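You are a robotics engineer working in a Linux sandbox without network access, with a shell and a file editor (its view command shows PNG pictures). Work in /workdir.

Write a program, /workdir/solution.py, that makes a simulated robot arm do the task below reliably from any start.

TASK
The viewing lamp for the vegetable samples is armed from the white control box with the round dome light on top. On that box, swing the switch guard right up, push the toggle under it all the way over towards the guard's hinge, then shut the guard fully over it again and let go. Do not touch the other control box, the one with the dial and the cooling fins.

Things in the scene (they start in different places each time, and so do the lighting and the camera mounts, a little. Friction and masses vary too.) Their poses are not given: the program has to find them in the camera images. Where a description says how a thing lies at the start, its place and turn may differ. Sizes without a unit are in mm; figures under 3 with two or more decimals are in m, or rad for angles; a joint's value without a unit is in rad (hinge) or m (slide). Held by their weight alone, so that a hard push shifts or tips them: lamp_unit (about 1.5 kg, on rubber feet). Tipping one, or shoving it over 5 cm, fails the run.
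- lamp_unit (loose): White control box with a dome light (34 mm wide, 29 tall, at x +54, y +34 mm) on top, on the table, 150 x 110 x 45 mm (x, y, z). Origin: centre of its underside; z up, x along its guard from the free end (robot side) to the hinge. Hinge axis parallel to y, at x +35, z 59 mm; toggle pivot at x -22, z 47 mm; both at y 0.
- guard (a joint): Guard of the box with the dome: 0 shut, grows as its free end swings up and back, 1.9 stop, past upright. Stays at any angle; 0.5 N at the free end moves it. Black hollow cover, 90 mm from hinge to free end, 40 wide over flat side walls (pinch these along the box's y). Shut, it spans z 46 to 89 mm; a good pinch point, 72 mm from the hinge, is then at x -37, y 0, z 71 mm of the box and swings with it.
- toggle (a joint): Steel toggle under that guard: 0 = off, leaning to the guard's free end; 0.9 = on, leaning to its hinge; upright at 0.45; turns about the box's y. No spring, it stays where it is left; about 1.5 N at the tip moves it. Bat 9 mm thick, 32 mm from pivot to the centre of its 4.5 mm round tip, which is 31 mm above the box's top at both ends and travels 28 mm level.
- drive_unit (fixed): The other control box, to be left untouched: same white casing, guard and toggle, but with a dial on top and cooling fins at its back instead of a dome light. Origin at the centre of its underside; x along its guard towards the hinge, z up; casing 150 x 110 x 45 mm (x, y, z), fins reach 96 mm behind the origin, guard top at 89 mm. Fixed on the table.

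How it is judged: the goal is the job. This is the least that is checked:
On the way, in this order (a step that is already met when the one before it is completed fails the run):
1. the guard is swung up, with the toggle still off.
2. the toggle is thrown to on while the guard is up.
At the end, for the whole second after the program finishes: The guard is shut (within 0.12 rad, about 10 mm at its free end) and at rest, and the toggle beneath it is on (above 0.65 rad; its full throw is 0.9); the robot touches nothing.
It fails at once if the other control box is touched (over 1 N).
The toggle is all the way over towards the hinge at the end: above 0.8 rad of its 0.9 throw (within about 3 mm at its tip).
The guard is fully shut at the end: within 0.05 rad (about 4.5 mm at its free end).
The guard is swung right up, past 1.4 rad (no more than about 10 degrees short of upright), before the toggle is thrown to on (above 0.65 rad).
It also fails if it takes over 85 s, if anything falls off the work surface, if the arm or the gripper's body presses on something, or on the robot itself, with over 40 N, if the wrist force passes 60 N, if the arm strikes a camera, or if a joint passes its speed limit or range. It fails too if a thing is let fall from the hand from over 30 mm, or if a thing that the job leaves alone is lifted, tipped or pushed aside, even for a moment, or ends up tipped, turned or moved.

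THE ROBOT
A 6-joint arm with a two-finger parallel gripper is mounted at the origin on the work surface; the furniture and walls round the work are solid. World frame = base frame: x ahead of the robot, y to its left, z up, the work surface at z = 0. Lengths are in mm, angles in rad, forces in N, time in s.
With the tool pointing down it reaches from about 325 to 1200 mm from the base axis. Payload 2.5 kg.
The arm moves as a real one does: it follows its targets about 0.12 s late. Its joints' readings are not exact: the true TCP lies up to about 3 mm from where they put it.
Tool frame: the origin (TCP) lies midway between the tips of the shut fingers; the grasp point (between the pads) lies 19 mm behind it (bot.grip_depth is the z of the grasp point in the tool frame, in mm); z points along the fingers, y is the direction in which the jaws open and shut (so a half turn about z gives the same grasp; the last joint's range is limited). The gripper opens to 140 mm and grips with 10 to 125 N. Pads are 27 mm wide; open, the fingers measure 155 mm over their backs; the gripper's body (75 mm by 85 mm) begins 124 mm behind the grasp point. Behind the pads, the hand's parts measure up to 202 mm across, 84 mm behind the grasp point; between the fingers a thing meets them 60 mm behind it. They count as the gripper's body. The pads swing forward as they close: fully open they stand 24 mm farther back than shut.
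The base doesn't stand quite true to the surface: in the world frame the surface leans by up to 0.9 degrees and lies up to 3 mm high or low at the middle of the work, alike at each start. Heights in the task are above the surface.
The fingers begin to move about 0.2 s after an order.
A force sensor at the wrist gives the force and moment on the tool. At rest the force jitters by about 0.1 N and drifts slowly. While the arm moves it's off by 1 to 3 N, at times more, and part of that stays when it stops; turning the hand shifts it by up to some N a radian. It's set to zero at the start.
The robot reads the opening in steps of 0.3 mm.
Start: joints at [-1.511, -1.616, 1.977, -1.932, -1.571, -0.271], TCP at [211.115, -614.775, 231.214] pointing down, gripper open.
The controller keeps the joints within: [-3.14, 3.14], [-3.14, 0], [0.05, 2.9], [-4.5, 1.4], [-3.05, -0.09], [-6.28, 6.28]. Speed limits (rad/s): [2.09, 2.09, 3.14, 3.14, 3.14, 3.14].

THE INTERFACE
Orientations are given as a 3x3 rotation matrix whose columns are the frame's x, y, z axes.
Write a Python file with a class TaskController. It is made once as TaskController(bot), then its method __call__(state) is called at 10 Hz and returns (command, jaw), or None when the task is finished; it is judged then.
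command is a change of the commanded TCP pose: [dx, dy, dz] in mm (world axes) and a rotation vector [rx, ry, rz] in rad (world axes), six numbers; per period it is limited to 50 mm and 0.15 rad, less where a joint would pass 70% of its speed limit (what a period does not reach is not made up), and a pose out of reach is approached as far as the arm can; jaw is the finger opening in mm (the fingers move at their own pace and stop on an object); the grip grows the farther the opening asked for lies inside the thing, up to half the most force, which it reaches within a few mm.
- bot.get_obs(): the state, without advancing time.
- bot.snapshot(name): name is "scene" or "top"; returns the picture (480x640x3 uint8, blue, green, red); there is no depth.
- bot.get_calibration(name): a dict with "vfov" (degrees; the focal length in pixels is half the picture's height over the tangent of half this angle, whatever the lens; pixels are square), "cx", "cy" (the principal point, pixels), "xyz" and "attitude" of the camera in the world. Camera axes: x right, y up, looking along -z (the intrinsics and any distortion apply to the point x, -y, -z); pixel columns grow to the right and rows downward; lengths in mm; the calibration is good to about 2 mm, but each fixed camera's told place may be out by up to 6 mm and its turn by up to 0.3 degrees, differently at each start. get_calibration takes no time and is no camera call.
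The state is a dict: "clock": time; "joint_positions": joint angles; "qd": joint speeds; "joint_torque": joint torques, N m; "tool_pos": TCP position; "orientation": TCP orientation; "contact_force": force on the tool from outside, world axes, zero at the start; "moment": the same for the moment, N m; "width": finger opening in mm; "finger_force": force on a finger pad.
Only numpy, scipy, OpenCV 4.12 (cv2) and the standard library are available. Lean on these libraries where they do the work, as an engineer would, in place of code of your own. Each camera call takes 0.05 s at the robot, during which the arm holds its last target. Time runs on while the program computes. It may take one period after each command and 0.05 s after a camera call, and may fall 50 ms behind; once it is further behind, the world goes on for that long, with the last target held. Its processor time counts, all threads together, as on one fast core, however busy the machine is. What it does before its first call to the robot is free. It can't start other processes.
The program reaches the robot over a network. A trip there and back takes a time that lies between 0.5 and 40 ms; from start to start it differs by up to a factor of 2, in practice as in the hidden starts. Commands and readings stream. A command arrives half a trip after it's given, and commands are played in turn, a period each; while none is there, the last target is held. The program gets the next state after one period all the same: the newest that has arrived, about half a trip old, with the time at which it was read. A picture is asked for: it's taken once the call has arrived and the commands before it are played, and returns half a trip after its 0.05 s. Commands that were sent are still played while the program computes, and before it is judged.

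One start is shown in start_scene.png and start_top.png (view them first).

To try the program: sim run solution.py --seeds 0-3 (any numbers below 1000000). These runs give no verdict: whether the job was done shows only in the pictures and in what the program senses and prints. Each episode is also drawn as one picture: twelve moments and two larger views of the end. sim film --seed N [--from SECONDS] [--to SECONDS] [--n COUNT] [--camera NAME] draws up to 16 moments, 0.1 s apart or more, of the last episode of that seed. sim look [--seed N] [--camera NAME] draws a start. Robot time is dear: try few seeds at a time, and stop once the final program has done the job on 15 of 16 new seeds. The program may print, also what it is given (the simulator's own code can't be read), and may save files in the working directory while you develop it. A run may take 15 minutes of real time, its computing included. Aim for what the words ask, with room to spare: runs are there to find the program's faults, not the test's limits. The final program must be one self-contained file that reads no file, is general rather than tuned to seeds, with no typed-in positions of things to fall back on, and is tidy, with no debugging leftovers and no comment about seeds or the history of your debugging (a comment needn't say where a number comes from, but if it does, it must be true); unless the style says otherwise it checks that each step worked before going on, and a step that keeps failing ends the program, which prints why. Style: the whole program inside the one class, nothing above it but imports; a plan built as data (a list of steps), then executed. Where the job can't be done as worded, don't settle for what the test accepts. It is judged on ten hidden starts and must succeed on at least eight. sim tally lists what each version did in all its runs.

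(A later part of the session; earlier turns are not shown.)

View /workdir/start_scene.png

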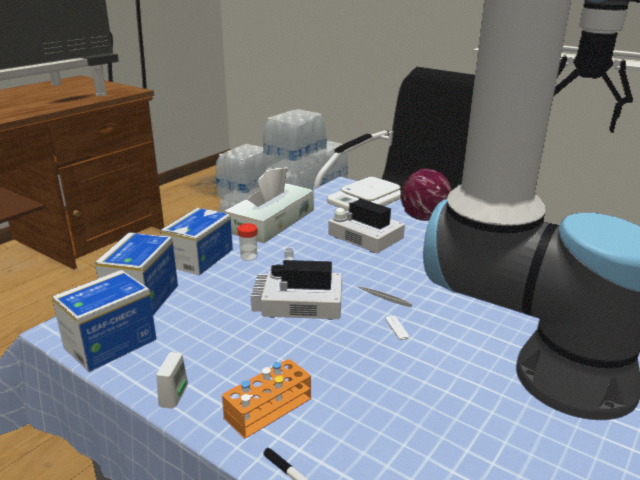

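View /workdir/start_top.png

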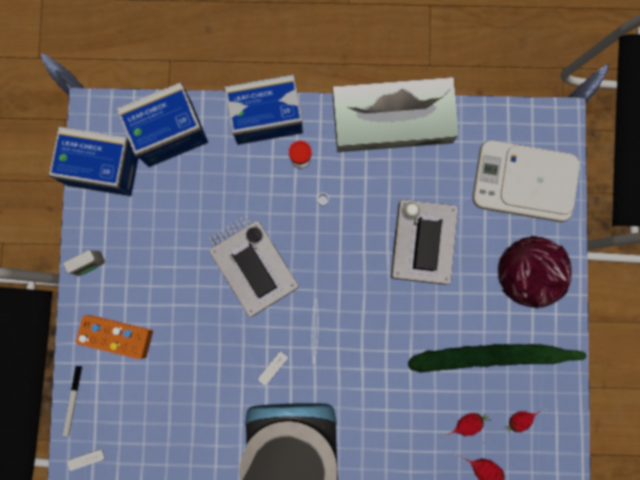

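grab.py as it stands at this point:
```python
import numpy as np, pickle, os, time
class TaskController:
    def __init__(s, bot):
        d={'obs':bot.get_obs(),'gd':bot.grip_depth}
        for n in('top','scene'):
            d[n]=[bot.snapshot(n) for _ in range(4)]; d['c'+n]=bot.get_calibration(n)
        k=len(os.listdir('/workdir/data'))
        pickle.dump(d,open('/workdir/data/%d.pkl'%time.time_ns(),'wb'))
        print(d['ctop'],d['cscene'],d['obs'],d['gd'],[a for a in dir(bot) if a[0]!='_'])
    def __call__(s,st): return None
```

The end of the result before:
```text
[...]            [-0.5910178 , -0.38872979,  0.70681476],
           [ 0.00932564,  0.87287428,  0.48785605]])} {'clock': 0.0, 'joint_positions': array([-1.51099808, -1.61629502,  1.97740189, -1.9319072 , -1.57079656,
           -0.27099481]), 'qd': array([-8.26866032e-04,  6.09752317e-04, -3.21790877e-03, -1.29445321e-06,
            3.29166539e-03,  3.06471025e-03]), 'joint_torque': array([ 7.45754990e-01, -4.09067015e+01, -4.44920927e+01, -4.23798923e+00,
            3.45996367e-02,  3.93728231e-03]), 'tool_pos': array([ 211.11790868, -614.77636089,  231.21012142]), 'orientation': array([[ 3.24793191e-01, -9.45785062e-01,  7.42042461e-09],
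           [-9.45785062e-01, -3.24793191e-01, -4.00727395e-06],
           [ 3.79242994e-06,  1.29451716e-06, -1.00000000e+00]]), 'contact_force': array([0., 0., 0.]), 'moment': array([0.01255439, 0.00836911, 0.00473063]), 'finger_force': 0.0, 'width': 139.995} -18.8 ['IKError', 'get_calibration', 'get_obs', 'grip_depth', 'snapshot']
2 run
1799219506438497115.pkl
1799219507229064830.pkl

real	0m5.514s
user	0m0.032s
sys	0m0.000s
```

```bash
cd /workdir; sed -i '/print(/d' grab.py; sim run grab.py --seeds 2-23 | grep -c ran; cat > v.py <<'E'
import pickle,glob,numpy as np,cv2
D=[pickle.load(open(f,'rb')) for f in sorted(glob.glob('data/*.pkl'))]
def mean(d,n): return np.mean(d[n],0)
if __name__=='__main__':
    ims=[mean(d,'top')[120:360,130:490].astype(np.uint8) for d in D]
    cv2.imwrite('pics/a.png',np.vstack([np.hstack(ims[i*4:i*4+4]) for i in range(6)]))
    ims=[mean(d,'scene')[150:390,140:500].astype(np.uint8) for d in D]
    cv2.imwrite('pics/b.png',np.vstack([np.hstack(ims[i*4:i*4+4]) for i in range(6)]))
E
python3 v.py
```

View /workdir/pics/a.png

View /workdir/pics/b.png

```text
22
```

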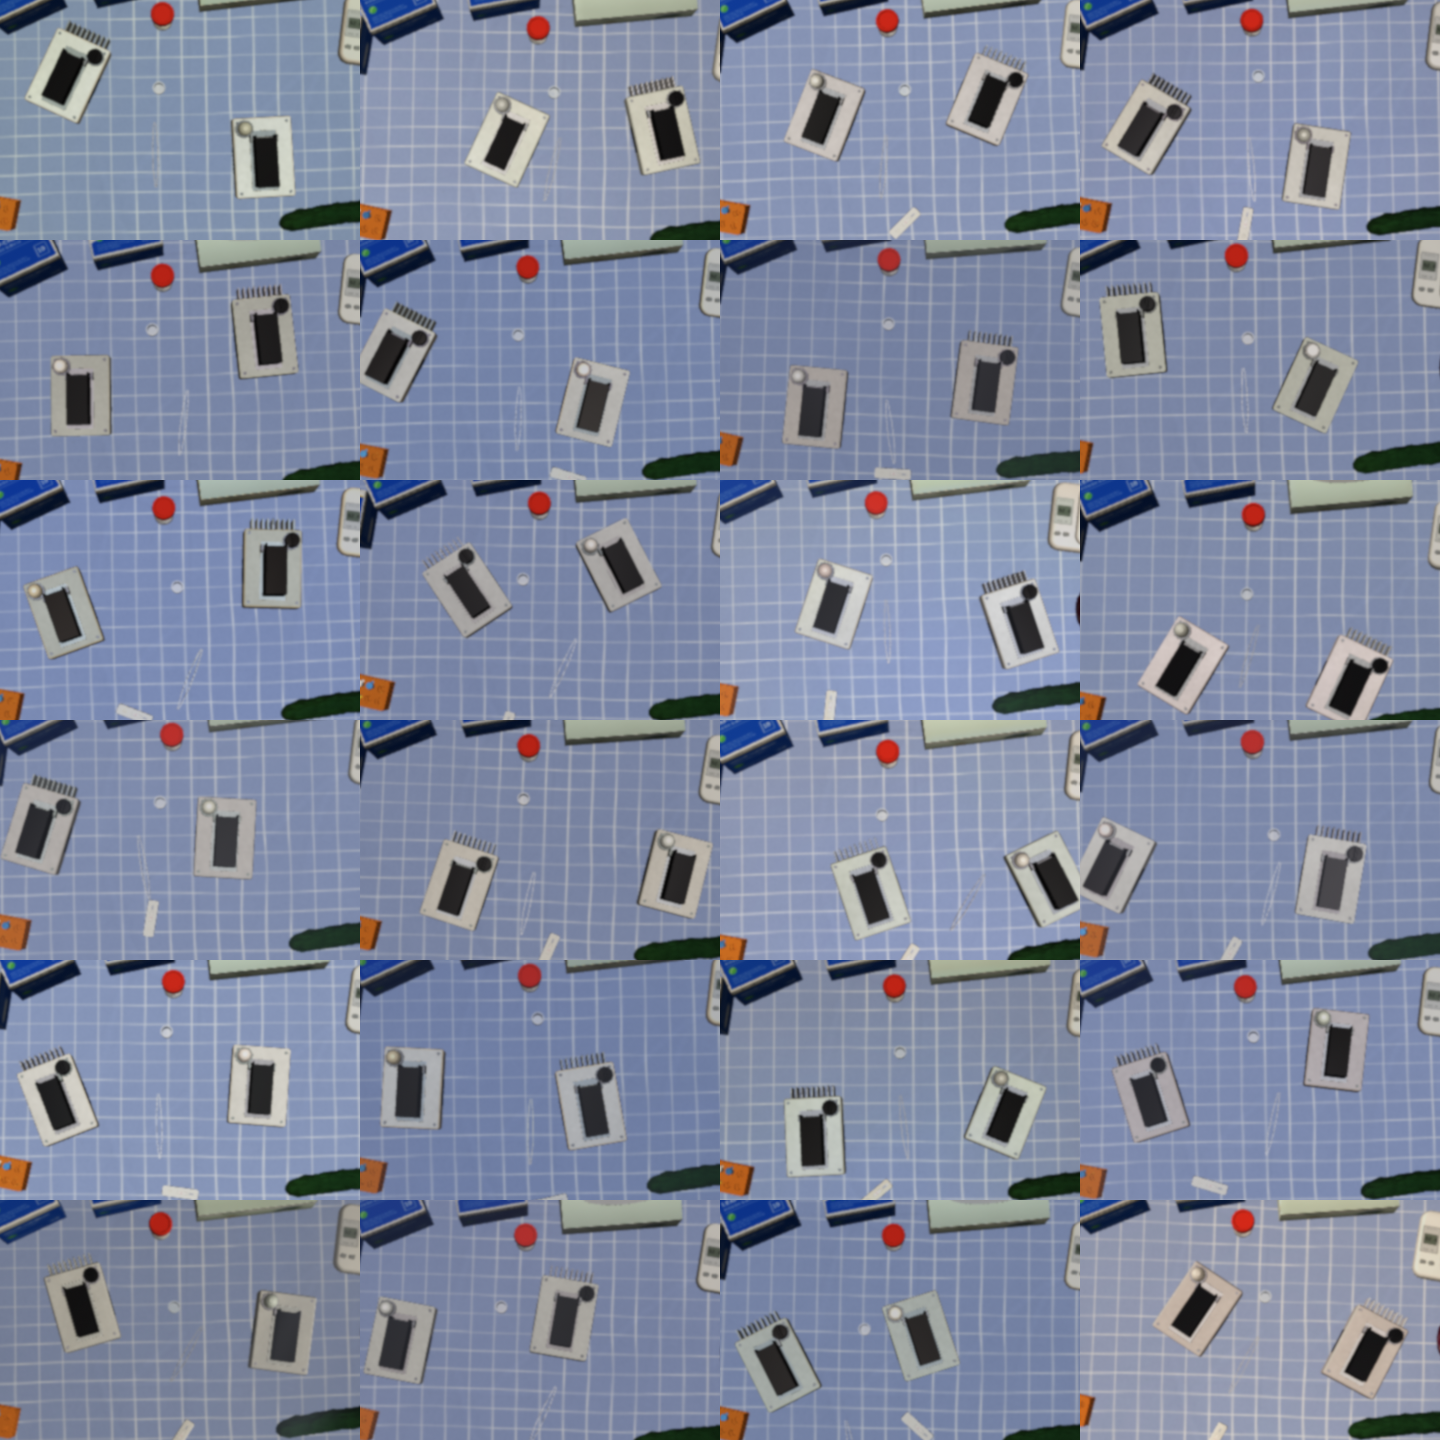

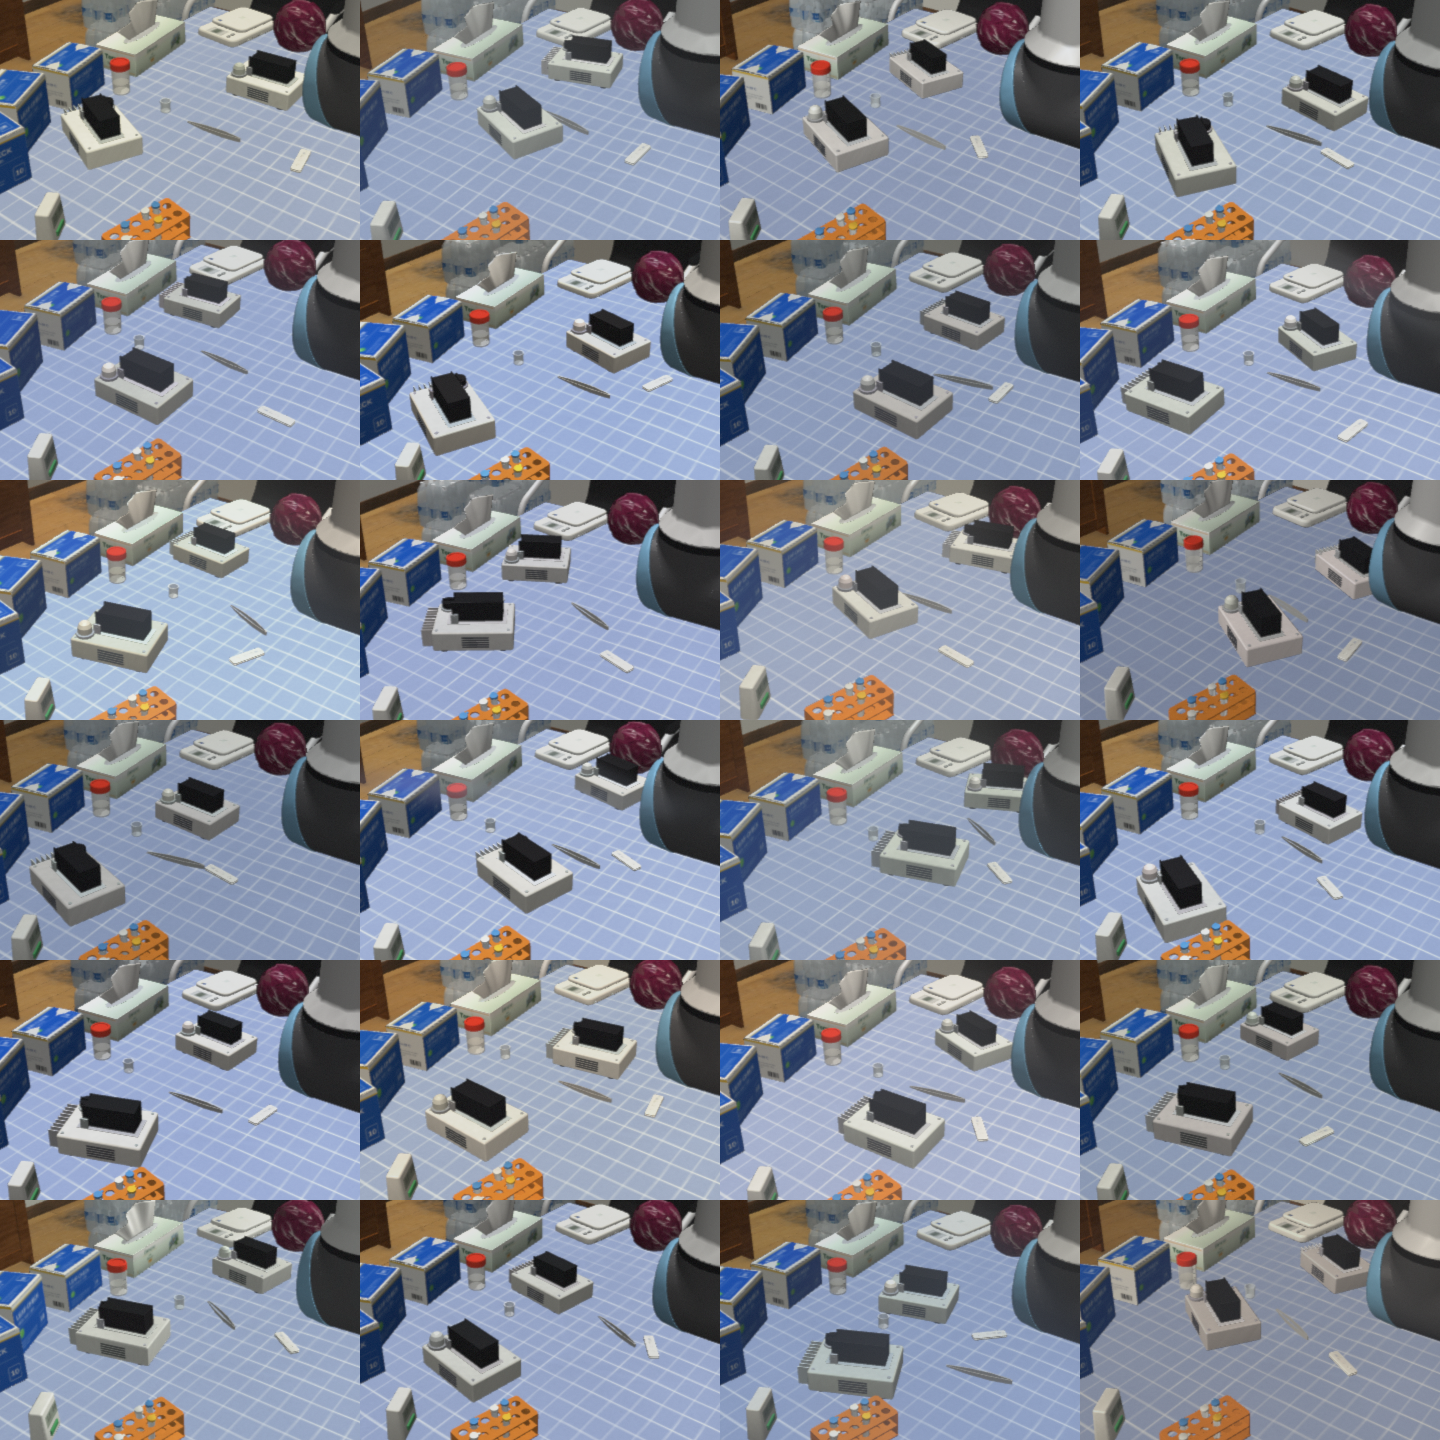

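```bash
cd /workdir; cat > z.py <<'E'
from v import *
def c(i,n,x,y,r=60,k=6): return cv2.resize(mean(D[i],n)[y-r:y+r,x-r:x+r].astype(np.uint8),None,fx=k,fy=k,interpolation=cv2.INTER_CUBIC)
cv2.imwrite('pics/a.png',np.vstack([np.hstack([c(0,'top',130+263,120+157),c(8,'top',130+65,120+132)]),np.hstack([c(8,'scene',140+120,150+150),c(9,'scene',140+110,150+135)])]))
E
python3 z.py
```

View /workdir/pics/a.png

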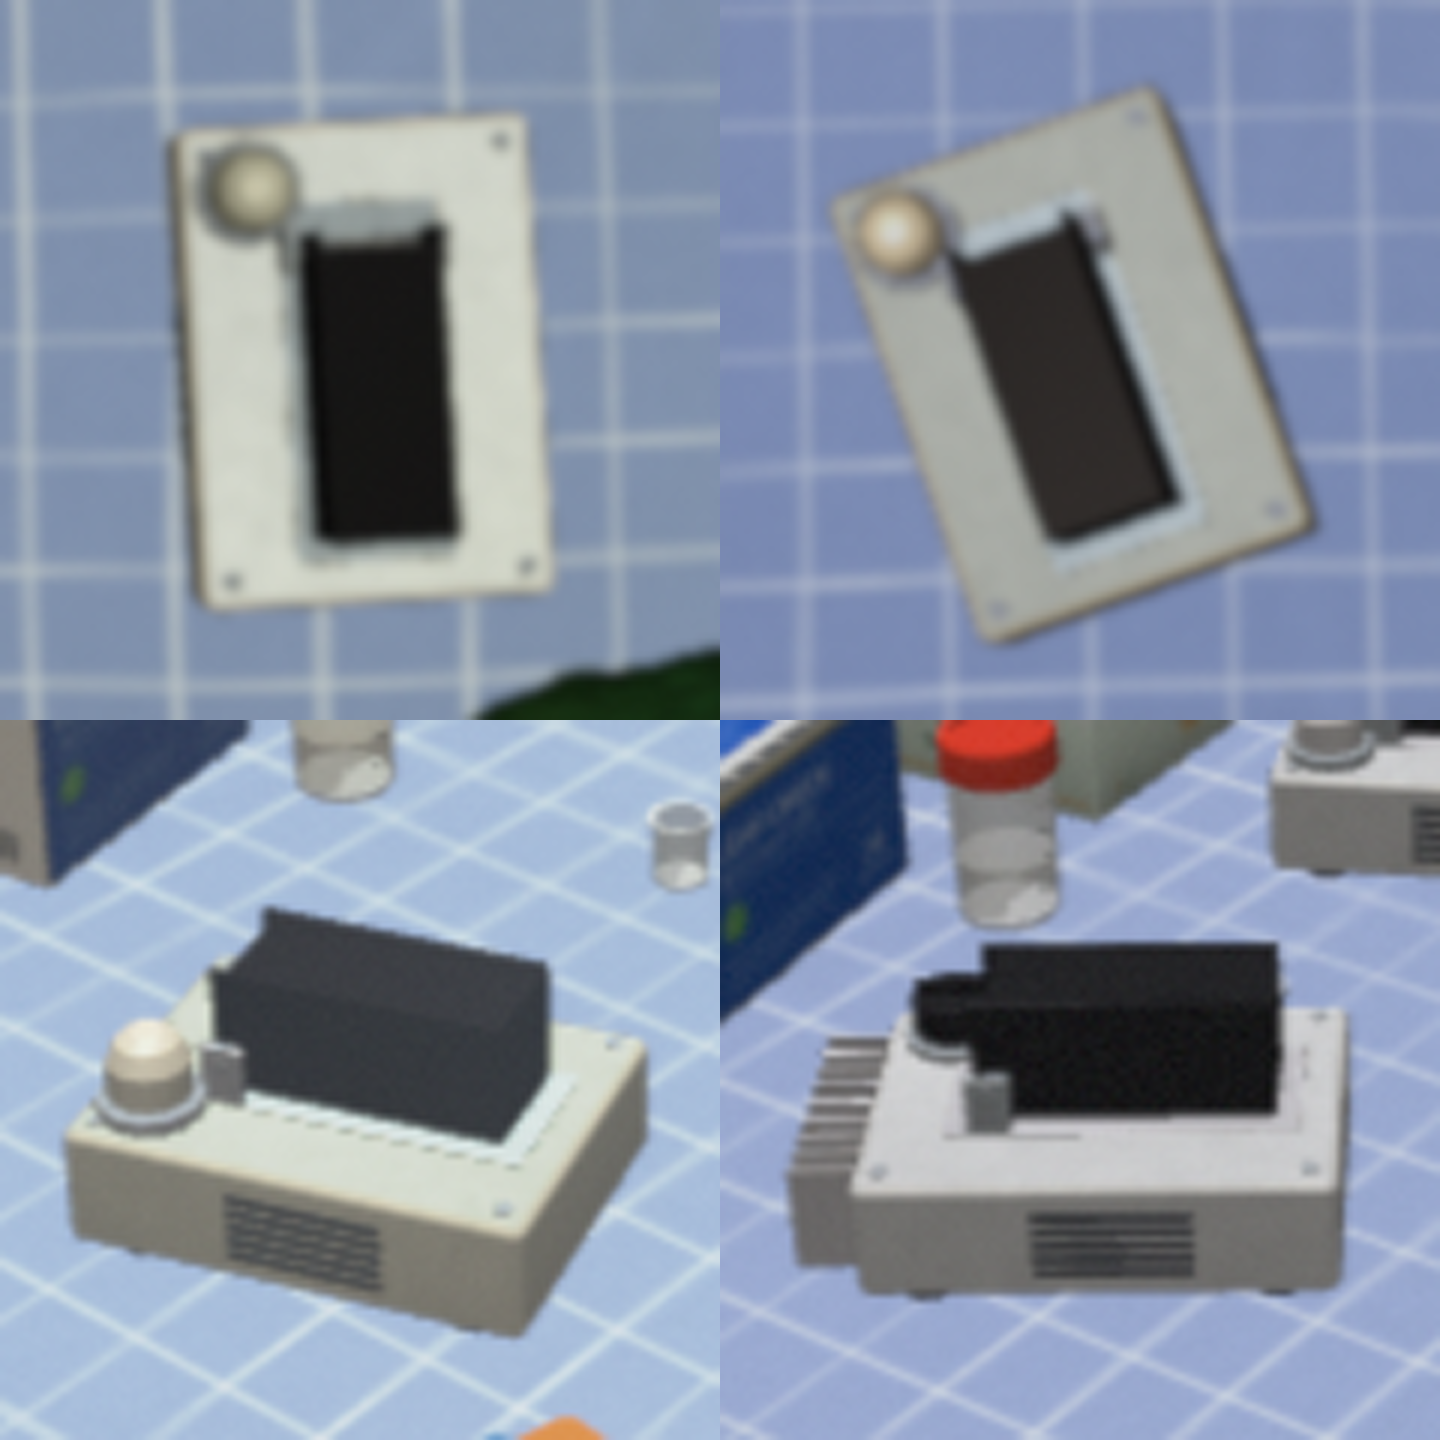

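```bash
cd /workdir; cat > vis.py <<'E'
import itertools
import cv2
import numpy as np
from scipy.ndimage import map_coordinates
from scipy.optimize import minimize
from scipy.spatial.transform import Rotation

class V:
    GUARD_X=(-55.,35.); GUARD_HALF=20.; GUARD_Z=(46.,89.); LID_Z=45.
    @staticmethod
    def project(cal, points):
        p = (points - cal["xyz"]) @ cal["attitude"]
        f = 240.0 / np.tan(np.radians(cal["vfov"]) / 2)
        return np.c_[cal["cx"] - f * p[:, 0] / p[:, 2], cal["cy"] + f * p[:, 1] / p[:, 2]]
    @staticmethod
    def unproject(cal, pixels, z):
        f = 240.0 / np.tan(np.radians(cal["vfov"]) / 2)
        rays = np.c_[(pixels[:, 0] - cal["cx"]) / f, (cal["cy"] - pixels[:, 1]) / f, -np.ones(len(pixels))] @ cal["attitude"].T
        return cal["xyz"] + rays * ((z - cal["xyz"][2]) / rays[:, 2:])
    def pixels(self,cal,pose,pts):
        return self.project(cal, Rotation.from_euler("z", pose[2]).apply(pts) + [pose[0], pose[1], 0])
    @staticmethod
    def sample(g,px): return map_coordinates(g, px[:, ::-1].T, order=1, mode="nearest")
    def edge(self,g,cal,pose):
        corners=np.array(list(itertools.product(self.GUARD_X,(-20,20),self.GUARD_Z)))
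        hull=cv2.convexHull(self.pixels(cal,pose,corners).astype(np.float32))[:,0].astype(float)
        side=np.roll(hull,-1,0)-hull
        L=np.linalg.norm(side,axis=1); out=np.c_[side[:,1],-side[:,0]]/L[:,None]
        t=np.linspace(.05,.95,24)[:,None,None]
        p=(hull+t*side)
        d=(self.sample(g,(p+1.5*out).reshape(-1,2))-self.sample(g,(p-1.5*out).reshape(-1,2))).reshape(24,-1)
        return d.mean(0)@L/L.sum()
    def find(self,img,cal):
        g=img.max(2).astype(np.float32)
        local=cv2.morphologyEx(g,cv2.MORPH_CLOSE,cv2.getStructuringElement(cv2.MORPH_ELLIPSE,(41,41)))
        dark=(g<0.6*local).astype(np.uint8)
        dark=cv2.morphologyEx(dark,cv2.MORPH_OPEN,cv2.getStructuringElement(cv2.MORPH_ELLIPSE,(19,19)))
        self.dark=dark
        gs=cv2.GaussianBlur(g,(0,0),1.0)
        res=[]
        for c in cv2.findContours(dark,cv2.RETR_LIST,cv2.CHAIN_APPROX_NONE)[0]:
            w=self.unproject(cal,c[:,0].astype(float),70.)[:,:2].astype(np.float32)
            ctr,(a,b),ang=cv2.minAreaRect(w)
            yaw=np.radians(ang+(90 if b>a else 0))
            if not(70<max(a,b)<130 and 28<min(a,b)<70): continue
            ctr=np.array(ctr)
            if np.array([np.cos(yaw),np.sin(yaw)])@ctr<0: yaw+=np.pi
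            yaw=(yaw+np.pi)%(2*np.pi)-np.pi
            p0=np.r_[ctr+10*np.array([np.cos(yaw),np.sin(yaw)]),yaw]
            r=minimize(lambda p:-self.edge(gs,cal,p),p0,method='Nelder-Mead',options=dict(initial_simplex=p0+np.r_[np.zeros((1,3)),np.diag([3,3,.05])],xatol=.05,fatol=.01))
            pose=r.x
            def patch(x,y,z,rx,ry): 
                pts=np.array(list(itertools.product(np.linspace(x-rx,x+rx,7),np.linspace(y-ry,y+ry,7),[z])))
                return self.sample(g,self.pixels(cal,pose,pts))
            lid=np.r_[patch(-25,42,45,35,4),patch(-25,-42,45,35,4)]
            L=np.median(lid)
            res.append((pose,dict(edge=-r.fun/L,lid=L,lidmin=np.percentile(lid,10)/L,guard=np.median(patch(-10,0,89,35,12))/L,dial=np.median(patch(54,-34,60,7,7))/L,dome=np.median(patch(54,34,65,6,6))/L,
               domesd=patch(54,34,55,15,15).std()/L,other=patch(54,-34,45,10,10).std()/L, mv=np.linalg.norm(pose[:2]-p0[:2]),dy=pose[2]-p0[2])))
        return res
if __name__=='__main__':
    from v import *
    import time
    v=V(); tiles=[]
    for i,d in enumerate(D):
        im=mean(d,'top'); t=time.time(); R=v.find(im,d['ctop']); t=time.time()-t
        for p,f in R:
            print(i,p.round(2),{k:round(float(x),2) for k,x in f.items()},round(t,2))
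            if f['dial']>.7:
                big=cv2.resize(im.astype(np.uint8),None,fx=2.5,fy=2.5,interpolation=cv2.INTER_CUBIC)
                for pts in ([[-75,-55,45],[75,-55,45],[75,55,45],[-75,55,45]],[[-55,-20,89],[35,-20,89],[35,20,89],[-55,20,89]]):
                    q=(v.pixels(d['ctop'],p,np.array(pts,float))+.5)*2.5-.5
                    cv2.polylines(big,[(q*16).astype(np.int32)],True,(0,0,255),1,cv2.LINE_AA,4)
                c=q.mean(0); tiles.append(cv2.getRectSubPix(big,(260,260),tuple(map(float,c))))
    tiles+= [tiles[0]*0]*(-len(tiles)%6)
    cv2.imwrite('pics/a.png',np.vstack([np.hstack(tiles[i:i+6]) for i in range(0,len(tiles),6)]))
E
python3 vis.py
```

View /workdir/pics/a.png

```text
0 [ 4.4525e+02 -1.6555e+02  4.0000e-02] {'edge': 0.48, 'lid': 212.85, 'lidmin': 0.98, 'guard': 0.1, 'dial': 0.99, 'dome': 0.81, 'domesd': 0.14, 'other': 0.04, 'mv': 0.35, 'dy': 0.01} 0.08
0 [ 5.0860e+02 -3.8189e+02 -3.2000e-01] {'edge': 0.19, 'lid': 146.56, 'lidmin': 0.33, 'guard': 0.32, 'dial': 0.41, 'dome': 1.16, 'domesd': 0.03, 'other': 0.08, 'mv': 3.85, 'dy': -0.14} 0.08
0 [ 6.0430e+02  1.9637e+02 -4.5000e-01] {'edge': 0.49, 'lid': 212.75, 'lidmin': 0.98, 'guard': 0.09, 'dial': 0.09, 'dome': 0.97, 'domesd': 0.12, 'other': 0.14, 'mv': 0.51, 'dy': 0.0} 0.08
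1 [ 5.1414e+02  6.7520e+01 -4.3000e-01] {'edge': 0.55, 'lid': 212.9, 'lidmin': 0.99, 'guard': 0.13, 'dial': 1.01, 'dome': 0.84, 'domesd': 0.11, 'other': 0.02, 'mv': 0.4, 'dy': 0.0} 0.08
1 [ 5.2885e+02 -3.9271e+02 -2.3000e-01] {'edge': 0.17, 'lid': 140.03, 'lidmin': 0.49, 'guard': 0.39, 'dial': 1.16, 'dome': 1.18, 'domesd': 0.03, 'other': 0.35, 'mv': 7.65, 'dy': 0.03} 0.08
1 [ 5.3296e+02 -2.2454e+02  2.2000e-01] {'edge': 0.54, 'lid': 200.79, 'lidmin': 0.97, 'guard': 0.1, 'dial': 0.1, 'dome': 1.02, 'domesd': 0.07, 'other': 0.18, 'mv': 0.13, 'dy': 0.01} 0.08
2 [ 5.4853e+02  1.3686e+02 -4.0000e-01] {'edge': 0.49, 'lid': 202.23, 'lidmin': 0.99, 'guard': 0.17, 'dial': 0.99, 'dome': 0.98, 'domesd': 0.18, 'other': 0.04, 'mv': 0.46, 'dy': -0.0} 0.07
2 [ 5.7027e+02 -1.7511e+02 -4.2000e-01] {'edge': 0.51, 'lid': 202.25, 'lidmin': 0.99, 'guard': 0.11, 'dial': 0.1, 'dome': 0.98, 'domesd': 0.1, 'other': 0.12, 'mv': 0.45, 'dy': 0.01} 0.07
3 [ 4.4205e+02 -1.1342e+02 -1.7000e-01] {'edge': 0.44, 'lid': 201.59, 'lidmin': 0.99, 'guard': 0.26, 'dial': 0.99, 'dome': 0.85, 'domesd': 0.11, 'other': 0.03, 'mv': 0.42, 'dy': -0.01} 0.08
3 [520.14 209.34  -0.54] {'edge': 0.46, 'lid': 201.12, 'lidmin': 0.99, 'guard': 0.23, 'dial': 0.21, 'dome': 0.98, 'domesd': 0.11, 'other': 0.12, 'mv': 0.46, 'dy': 0.0} 0.08
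3 [ 5.2866e+02 -3.9901e+02 -2.1000e-01] {'edge': 0.19, 'lid': 143.27, 'lidmin': 0.42, 'guard': 0.32, 'dial': 1.17, 'dome': 1.18, 'domesd': 0.03, 'other': 0.35, 'mv': 9.31, 'dy': 0.04} 0.08
4 [ 4.9626e+02  1.7330e+02 -2.0000e-02] {'edge': 0.53, 'lid': 168.32, 'lidmin': 0.98, 'guard': 0.2, 'dial': 0.97, 'dome': 1.22, 'domesd': 0.19, 'other': 0.02, 'mv': 0.09, 'dy': 0.0} 0.08
4 [ 5.2127e+02 -3.8709e+02 -2.5000e-01] {'edge': 0.18, 'lid': 136.23, 'lidmin': 0.49, 'guard': 0.42, 'dial': 1.21, 'dome': 1.21, 'domesd': 0.03, 'other': 0.36, 'mv': 7.67, 'dy': 0.13} 0.08
4 [ 5.9542e+02 -1.7408e+02  8.0000e-02] {'edge': 0.52, 'lid': 168.38, 'lidmin': 0.98, 'guard': 0.18, 'dial': 0.15, 'dome': 0.98, 'domesd': 0.08, 'other': 0.12, 'mv': 0.43, 'dy': 0.01} 0.08
5 [ 4.5866e+02 -1.0851e+02 -2.7000e-01] {'edge': 0.43, 'lid': 178.57, 'lidmin': 0.99, 'guard': 0.31, 'dial': 1.03, 'dome': 1.13, 'domesd': 0.15, 'other': 0.04, 'mv': 0.62, 'dy': -0.0} 0.07
5 [ 5.5616e+02  2.7140e+02 -4.9000e-01] {'edge': 0.48, 'lid': 177.87, 'lidmin': 0.99, 'guard': 0.21, 'dial': 0.21, 'dome': 1.01, 'domesd': 0.1, 'other': 0.14, 'mv': 0.76, 'dy': 0.0} 0.07
6 [ 4.3598e+02  1.4406e+02 -7.0000e-02] {'edge': 0.44, 'lid': 163.31, 'lidmin': 0.99, 'guard': 0.3, 'dial': 1.01, 'dome': 1.11, 'domesd': 0.14, 'other': 0.02, 'mv': 0.65, 'dy': 0.0} 0.08
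6 [ 4.8943e+02 -1.7770e+02 -1.1000e-01] {'edge': 0.42, 'lid': 162.49, 'lidmin': 0.99, 'guard': 0.32, 'dial': 0.31, 'dome': 0.99, 'domesd': 0.07, 'other': 0.1, 'mv': 0.43, 'dy': -0.0} 0.08
6 [ 5.1319e+02 -3.8614e+02  2.6000e-01] {'edge': 0.19, 'lid': 128.68, 'lidmin': 0.5, 'guard': 0.45, 'dial': 1.23, 'dome': 1.28, 'domesd': 0.03, 'other': 0.1, 'mv': 6.57, 'dy': 0.18} 0.08
7 [ 4.7548e+02 -1.3416e+02 -4.5000e-01] {'edge': 0.47, 'lid': 172.99, 'lidmin': 0.99, 'guard': 0.26, 'dial': 1.01, 'dome': 1.21, 'domesd': 0.18, 'other': 0.04, 'mv': 0.56, 'dy': -0.0} 0.07
7 [ 5.1239e+02 -3.9074e+02 -3.0000e-01] {'edge': 0.18, 'lid': 149.69, 'lidmin': 0.4, 'guard': 0.36, 'dial': 0.41, 'dome': 1.1, 'domesd': 0.03, 'other': 0.08, 'mv': 6.04, 'dy': -0.08} 0.07
7 [5.7364e+02 2.0426e+02 9.0000e-02] {'edge': 0.49, 'lid': 172.61, 'lidmin': 0.99, 'guard': 0.24, 'dial': 0.21, 'dome': 1.01, 'domesd': 0.12, 'other': 0.09, 'mv': 0.52, 'dy': -0.0} 0.07
8 [5.2530e+02 2.0213e+02 3.2000e-01] {'edge': 0.54, 'lid': 173.81, 'lidmin': 0.99, 'guard': 0.26, 'dial': 0.99, 'dome': 1.12, 'domesd': 0.16, 'other': 0.01, 'mv': 0.5, 'dy': -0.0} 0.07
8 [ 5.9977e+02 -1.9887e+02 -4.0000e-02] {'edge': 0.55, 'lid': 173.9, 'lidmin': 0.99, 'guard': 0.2, 'dial': 0.17, 'dome': 0.99, 'domesd': 0.08, 'other': 0.12, 'mv': 1.1, 'dy': -0.0} 0.07
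9 [ 5.1784e+02 -3.8373e+02  2.4000e-01] {'edge': 0.2, 'lid': 134.89, 'lidmin': 0.46, 'guard': 0.4, 'dial': 1.22, 'dome': 1.27, 'domesd': 0.03, 'other': 0.11, 'mv': 4.21, 'dy': 0.23} 0.08
9 [558.7  148.72   0.6 ] {'edge': 0.48, 'lid': 169.63, 'lidmin': 0.99, 'guard': 0.23, 'dial': 0.21, 'dome': 0.99, 'domesd': 0.11, 'other': 0.08, 'mv': 0.16, 'dy': -0.0} 0.08
9 [ 6.1013e+02 -1.4064e+02  4.8000e-01] {'edge': 0.5, 'lid': 169.68, 'lidmin': 0.99, 'guard': 0.23, 'dial': 1.03, 'dome': 1.13, 'domesd': 0.17, 'other': 0.05, 'mv': 0.64, 'dy': 0.02} 0.08
10 [ 4.8111e+02 -2.5572e+02  2.9000e-01] {'edge': 0.47, 'lid': 207.02, 'lidmin': 0.99, 'guard': 0.21, 'dial': 0.16, 'dome': 1.03, 'domesd': 0.07, 'other': 0.18, 'mv': 0.44, 'dy': 0.01} 0.08
10 [ 5.288e+02  9.876e+01 -3.400e-01] {'edge': 0.46, 'lid': 205.7, 'lidmin': 0.99, 'guard': 0.26, 'dial': 1.04, 'dome': 0.98, 'domesd': 0.12, 'other': 0.03, 'mv': 0.82, 'dy': 0.0} 0.08
10 [ 5.0528e+02 -3.8487e+02 -1.9000e-01] {'edge': 0.2, 'lid': 152.91, 'lidmin': 0.4, 'guard': 0.34, 'dial': 0.33, 'dome': 1.24, 'domesd': 0.01, 'other': 0.07, 'mv': 13.14, 'dy': 0.08} 0.08
11 [ 398.84 -172.15   -0.43] {'edge': 0.5, 'lid': 205.04, 'lidmin': 0.98, 'guard': 0.09, 'dial': 0.08, 'dome': 1.02, 'domesd': 0.09, 'other': 0.17, 'mv': 0.46, 'dy': 0.0} 0.08
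11 [428.65 137.04  -0.53] {'edge': 0.51, 'lid': 205.0, 'lidmin': 0.98, 'guard': 0.09, 'dial': 1.04, 'dome': 0.85, 'domesd': 0.16, 'other': 0.04, 'mv': 0.44, 'dy': -0.0} 0.08
11 [ 9.2020e+02 -5.8633e+02  2.0000e-02] {'edge': 0.23, 'lid': 38.88, 'lidmin': 0.37, 'guard': 0.38, 'dial': 2.24, 'dome': 2.94, 'domesd': 0.1, 'other': 0.59, 'mv': 13.42, 'dy': 0.05} 0.08
12 [ 5.2373e+02 -3.8511e+02 -2.0000e-02] {'edge': 0.16, 'lid': 145.84, 'lidmin': 0.43, 'guard': 0.38, 'dial': 0.98, 'dome': 1.18, 'domesd': 0.03, 'other': 0.36, 'mv': 8.37, 'dy': -0.05} 0.08
12 [ 5.3301e+02 -8.2060e+01 -8.0000e-02] {'edge': 0.43, 'lid': 175.61, 'lidmin': 0.99, 'guard': 0.35, 'dial': 1.01, 'dome': 1.12, 'domesd': 0.12, 'other': 0.03, 'mv': 0.55, 'dy': -0.0} 0.08
12 [ 5.5707e+02  2.6594e+02 -3.2000e-01] {'edge': 0.46, 'lid': 174.8, 'lidmin': 0.99, 'guard': 0.28, 'dial': 0.28, 'dome': 1.01, 'domesd': 0.09, 'other': 0.11, 'mv': 0.37, 'dy': -0.0} 0.08
13 [ 4.5048e+02  1.3967e+02 -2.9000e-01] {'edge': 0.51, 'lid': 184.76, 'lidmin': 0.98, 'guard': 0.2, 'dial': 0.2, 'dome': 0.98, 'domesd': 0.06, 'other': 0.14, 'mv': 0.79, 'dy': -0.0} 0.08
13 [ 4.8149e+02 -2.7287e+02 -2.3000e-01] {'edge': 0.52, 'lid': 184.92, 'lidmin': 0.98, 'guard': 0.22, 'dial': 1.01, 'dome': 1.04, 'domesd': 0.15, 'other': 0.05, 'mv': 0.4, 'dy': 0.0} 0.08
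13 [ 5.1069e+02 -3.7939e+02  2.5000e-01] {'edge': 0.21, 'lid': 131.97, 'lidmin': 0.47, 'guard': 0.38, 'dial': 1.21, 'dome': 1.26, 'domesd': 0.05, 'other': 0.12, 'mv': 1.98, 'dy': 0.27} 0.08
14 [4.5429e+02 5.5650e+01 3.0000e-01] {'edge': 0.48, 'lid': 200.11, 'lidmin': 0.98, 'guard': 0.18, 'dial': 0.15, 'dome': 1.0, 'domesd': 0.09, 'other': 0.12, 'mv': 0.5, 'dy': 0.0} 0.08
14 [ 4.7359e+02 -2.7804e+02  4.3000e-01] {'edge': 0.49, 'lid': 199.4, 'lidmin': 0.98, 'guard': 0.19, 'dial': 1.0, 'dome': 1.04, 'domesd': 0.15, 'other': 0.02, 'mv': 0.86, 'dy': 0.0} 0.08
14 [ 5.2708e+02 -3.8737e+02 -2.3000e-01] {'edge': 0.21, 'lid': 141.59, 'lidmin': 0.49, 'guard': 0.32, 'dial': 1.26, 'dome': 1.26, 'domesd': 0.03, 'other': 0.42, 'mv': 8.06, 'dy': 0.05} 0.08
15 [ 4.6393e+02 -1.3089e+02 -1.8000e-01] {'edge': 0.36, 'lid': 182.82, 'lidmin': 0.99, 'guard': 0.42, 'dial': 0.39, 'dome': 1.04, 'domesd': 0.08, 'other': 0.09, 'mv': 0.94, 'dy': 0.0} 0.08
15 [ 4.9196e+02  2.7785e+02 -4.6000e-01] {'edge': 0.41, 'lid': 182.14, 'lidmin': 0.99, 'guard': 0.31, 'dial': 1.04, 'dome': 1.12, 'domesd': 0.16, 'other': 0.02, 'mv': 1.06, 'dy': 0.0} 0.08
15 [ 5.1393e+02 -3.8246e+02  2.4000e-01] {'edge': 0.19, 'lid': 137.19, 'lidmin': 0.49, 'guard': 0.43, 'dial': 1.23, 'dome': 1.27, 'domesd': 0.03, 'other': 0.12, 'mv': 3.63, 'dy': 0.24} 0.08
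16 [4.8903e+02 2.2766e+02 3.7000e-01] {'edge': 0.49, 'lid': 209.08, 'lidmin': 0.98, 'guard': 0.16, 'dial': 0.15, 'dome': 0.99, 'domesd': 0.13, 'other': 0.11, 'mv': 0.42, 'dy': 0.0} 0.08
16 [ 5.0752e+02 -3.9041e+02  2.4000e-01] {'edge': 0.21, 'lid': 148.01, 'lidmin': 0.48, 'guard': 0.37, 'dial': 1.24, 'dome': 1.29, 'domesd': 0.03, 'other': 0.09, 'mv': 5.14, 'dy': 0.21} 0.08
16 [ 5.1491e+02 -1.5733e+02 -8.0000e-02] {'edge': 0.46, 'lid': 209.28, 'lidmin': 0.98, 'guard': 0.19, 'dial': 1.0, 'dome': 1.05, 'domesd': 0.14, 'other': 0.07, 'mv': 0.36, 'dy': -0.0} 0.08
17 [ 4.6999e+02 -9.5630e+01  1.5000e-01] {'edge': 0.44, 'lid': 177.78, 'lidmin': 0.98, 'guard': 0.26, 'dial': 0.26, 'dome': 1.0, 'domesd': 0.07, 'other': 0.12, 'mv': 0.09, 'dy': -0.01} 0.08
17 [ 5.0964e+02  2.3550e+02 -7.0000e-02] {'edge': 0.44, 'lid': 177.29, 'lidmin': 0.98, 'guard': 0.26, 'dial': 1.01, 'dome': 0.95, 'domesd': 0.15, 'other': 0.03, 'mv': 0.75, 'dy': -0.0} 0.08
17 [ 5.0631e+02 -3.8174e+02  2.4000e-01] {'edge': 0.19, 'lid': 131.24, 'lidmin': 0.46, 'guard': 0.41, 'dial': 1.22, 'dome': 1.26, 'domesd': 0.03, 'other': 0.13, 'mv': 5.02, 'dy': 0.18} 0.08
18 [4.3576e+02 1.7041e+02 4.0000e-02] {'edge': 0.5, 'lid': 196.86, 'lidmin': 0.99, 'guard': 0.15, 'dial': 0.13, 'dome': 0.99, 'domesd': 0.09, 'other': 0.15, 'mv': 0.41, 'dy': 0.04} 0.09
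18 [ 4.7767e+02 -1.9240e+02 -4.0000e-01] {'edge': 0.5, 'lid': 196.92, 'lidmin': 0.99, 'guard': 0.12, 'dial': 1.02, 'dome': 0.86, 'domesd': 0.12, 'other': 0.07, 'mv': 0.26, 'dy': 0.01} 0.09
18 [ 536.61 -399.23   -0.89] {'edge': 0.22, 'lid': 128.65, 'lidmin': 0.43, 'guard': 0.35, 'dial': 0.42, 'dome': 1.21, 'domesd': 0.12, 'other': 0.08, 'mv': 18.47, 'dy': -0.56} 0.09
19 [5.1478e+02 2.0323e+02 2.9000e-01] {'edge': 0.48, 'lid': 171.64, 'lidmin': 0.99, 'guard': 0.28, 'dial': 0.28, 'dome': 1.0, 'domesd': 0.1, 'other': 0.09, 'mv': 0.58, 'dy': -0.0} 0.08
19 [ 5.3131e+02 -3.8504e+02 -2.5000e-01] {'edge': 0.19, 'lid': 140.85, 'lidmin': 0.47, 'guard': 0.33, 'dial': 1.22, 'dome': 1.23, 'domesd': 0.03, 'other': 0.41, 'mv': 8.11, 'dy': 0.01} 0.08
19 [ 5.9977e+02 -1.5464e+02 -1.3000e-01] {'edge': 0.53, 'lid': 174.36, 'lidmin': 0.99, 'guard': 0.19, 'dial': 1.0, 'dome': 1.1, 'domesd': 0.16, 'other': 0.07, 'mv': 0.23, 'dy': 0.0} 0.08
20 [ 5.0762e+02 -2.2584e+02 -1.5000e-01] {'edge': 0.4, 'lid': 163.27, 'lidmin': 0.98, 'guard': 0.34, 'dial': 0.98, 'dome': 0.98, 'domesd': 0.18, 'other': 0.04, 'mv': 0.41, 'dy': 0.0} 0.08
20 [ 5.0568e+02 -3.9674e+02 -1.8000e-01] {'edge': 0.19, 'lid': 117.86, 'lidmin': 0.46, 'guard': 0.34, 'dial': 0.4, 'dome': 1.25, 'domesd': 0.02, 'other': 0.05, 'mv': 9.43, 'dy': 0.01} 0.08
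20 [5.6258e+02 1.5661e+02 2.6000e-01] {'edge': 0.54, 'lid': 167.78, 'lidmin': 0.98, 'guard': 0.11, 'dial': 0.1, 'dome': 0.99, 'domesd': 0.12, 'other': 0.11, 'mv': 0.66, 'dy': 0.0} 0.08
21 [ 5.1756e+02 -3.8535e+02 -3.2000e-01] {'edge': 0.19, 'lid': 140.75, 'lidmin': 0.35, 'guard': 0.33, 'dial': 0.43, 'dome': 1.14, 'domesd': 0.03, 'other': 0.08, 'mv': 5.23, 'dy': -0.1} 0.07
21 [ 5.1887e+02  2.5187e+02 -1.7000e-01] {'edge': 0.41, 'lid': 166.81, 'lidmin': 0.99, 'guard': 0.31, 'dial': 1.0, 'dome': 1.08, 'domesd': 0.17, 'other': 0.02, 'mv': 0.26, 'dy': -0.0} 0.07
21 [ 5.678e+02 -6.110e+01 -1.500e-01] {'edge': 0.41, 'lid': 168.47, 'lidmin': 0.98, 'guard': 0.3, 'dial': 0.28, 'dome': 1.01, 'domesd': 0.1, 'other': 0.07, 'mv': 0.4, 'dy': -0.0} 0.07
22 [466.62 224.48   0.48] {'edge': 0.5, 'lid': 169.46, 'lidmin': 0.99, 'guard': 0.25, 'dial': 0.21, 'dome': 1.0, 'domesd': 0.11, 'other': 0.1, 'mv': 0.52, 'dy': 0.0} 0.08
22 [ 537.72 -416.84   -0.83] {'edge': 0.21, 'lid': 130.26, 'lidmin': 0.47, 'guard': 0.42, 'dial': 0.72, 'dome': 1.18, 'domesd': 0.13, 'other': 0.29, 'mv': 18.98, 'dy': -0.25} 0.08
22 [ 5.2615e+02 -4.8130e+01  3.3000e-01] {'edge': 0.48, 'lid': 169.86, 'lidmin': 0.99, 'guard': 0.25, 'dial': 0.99, 'dome': 1.18, 'domesd': 0.14, 'other': 0.02, 'mv': 0.49, 'dy': 0.01} 0.08
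23 [ 4.7506e+02 -2.3448e+02 -4.7000e-01] {'edge': 0.55, 'lid': 196.75, 'lidmin': 0.99, 'guard': 0.12, 'dial': 0.11, 'dome': 0.99, 'domesd': 0.08, 'other': 0.14, 'mv': 0.21, 'dy': -0.01} 0.06
23 [550.64  87.66  -0.57] {'edge': 0.57, 'lid': 196.66, 'lidmin': 0.99, 'guard': 0.11, 'dial': 0.99, 'dome': 1.01, 'domesd': 0.16, 'other': 0.01, 'mv': 0.73, 'dy': -0.0} 0.06
```

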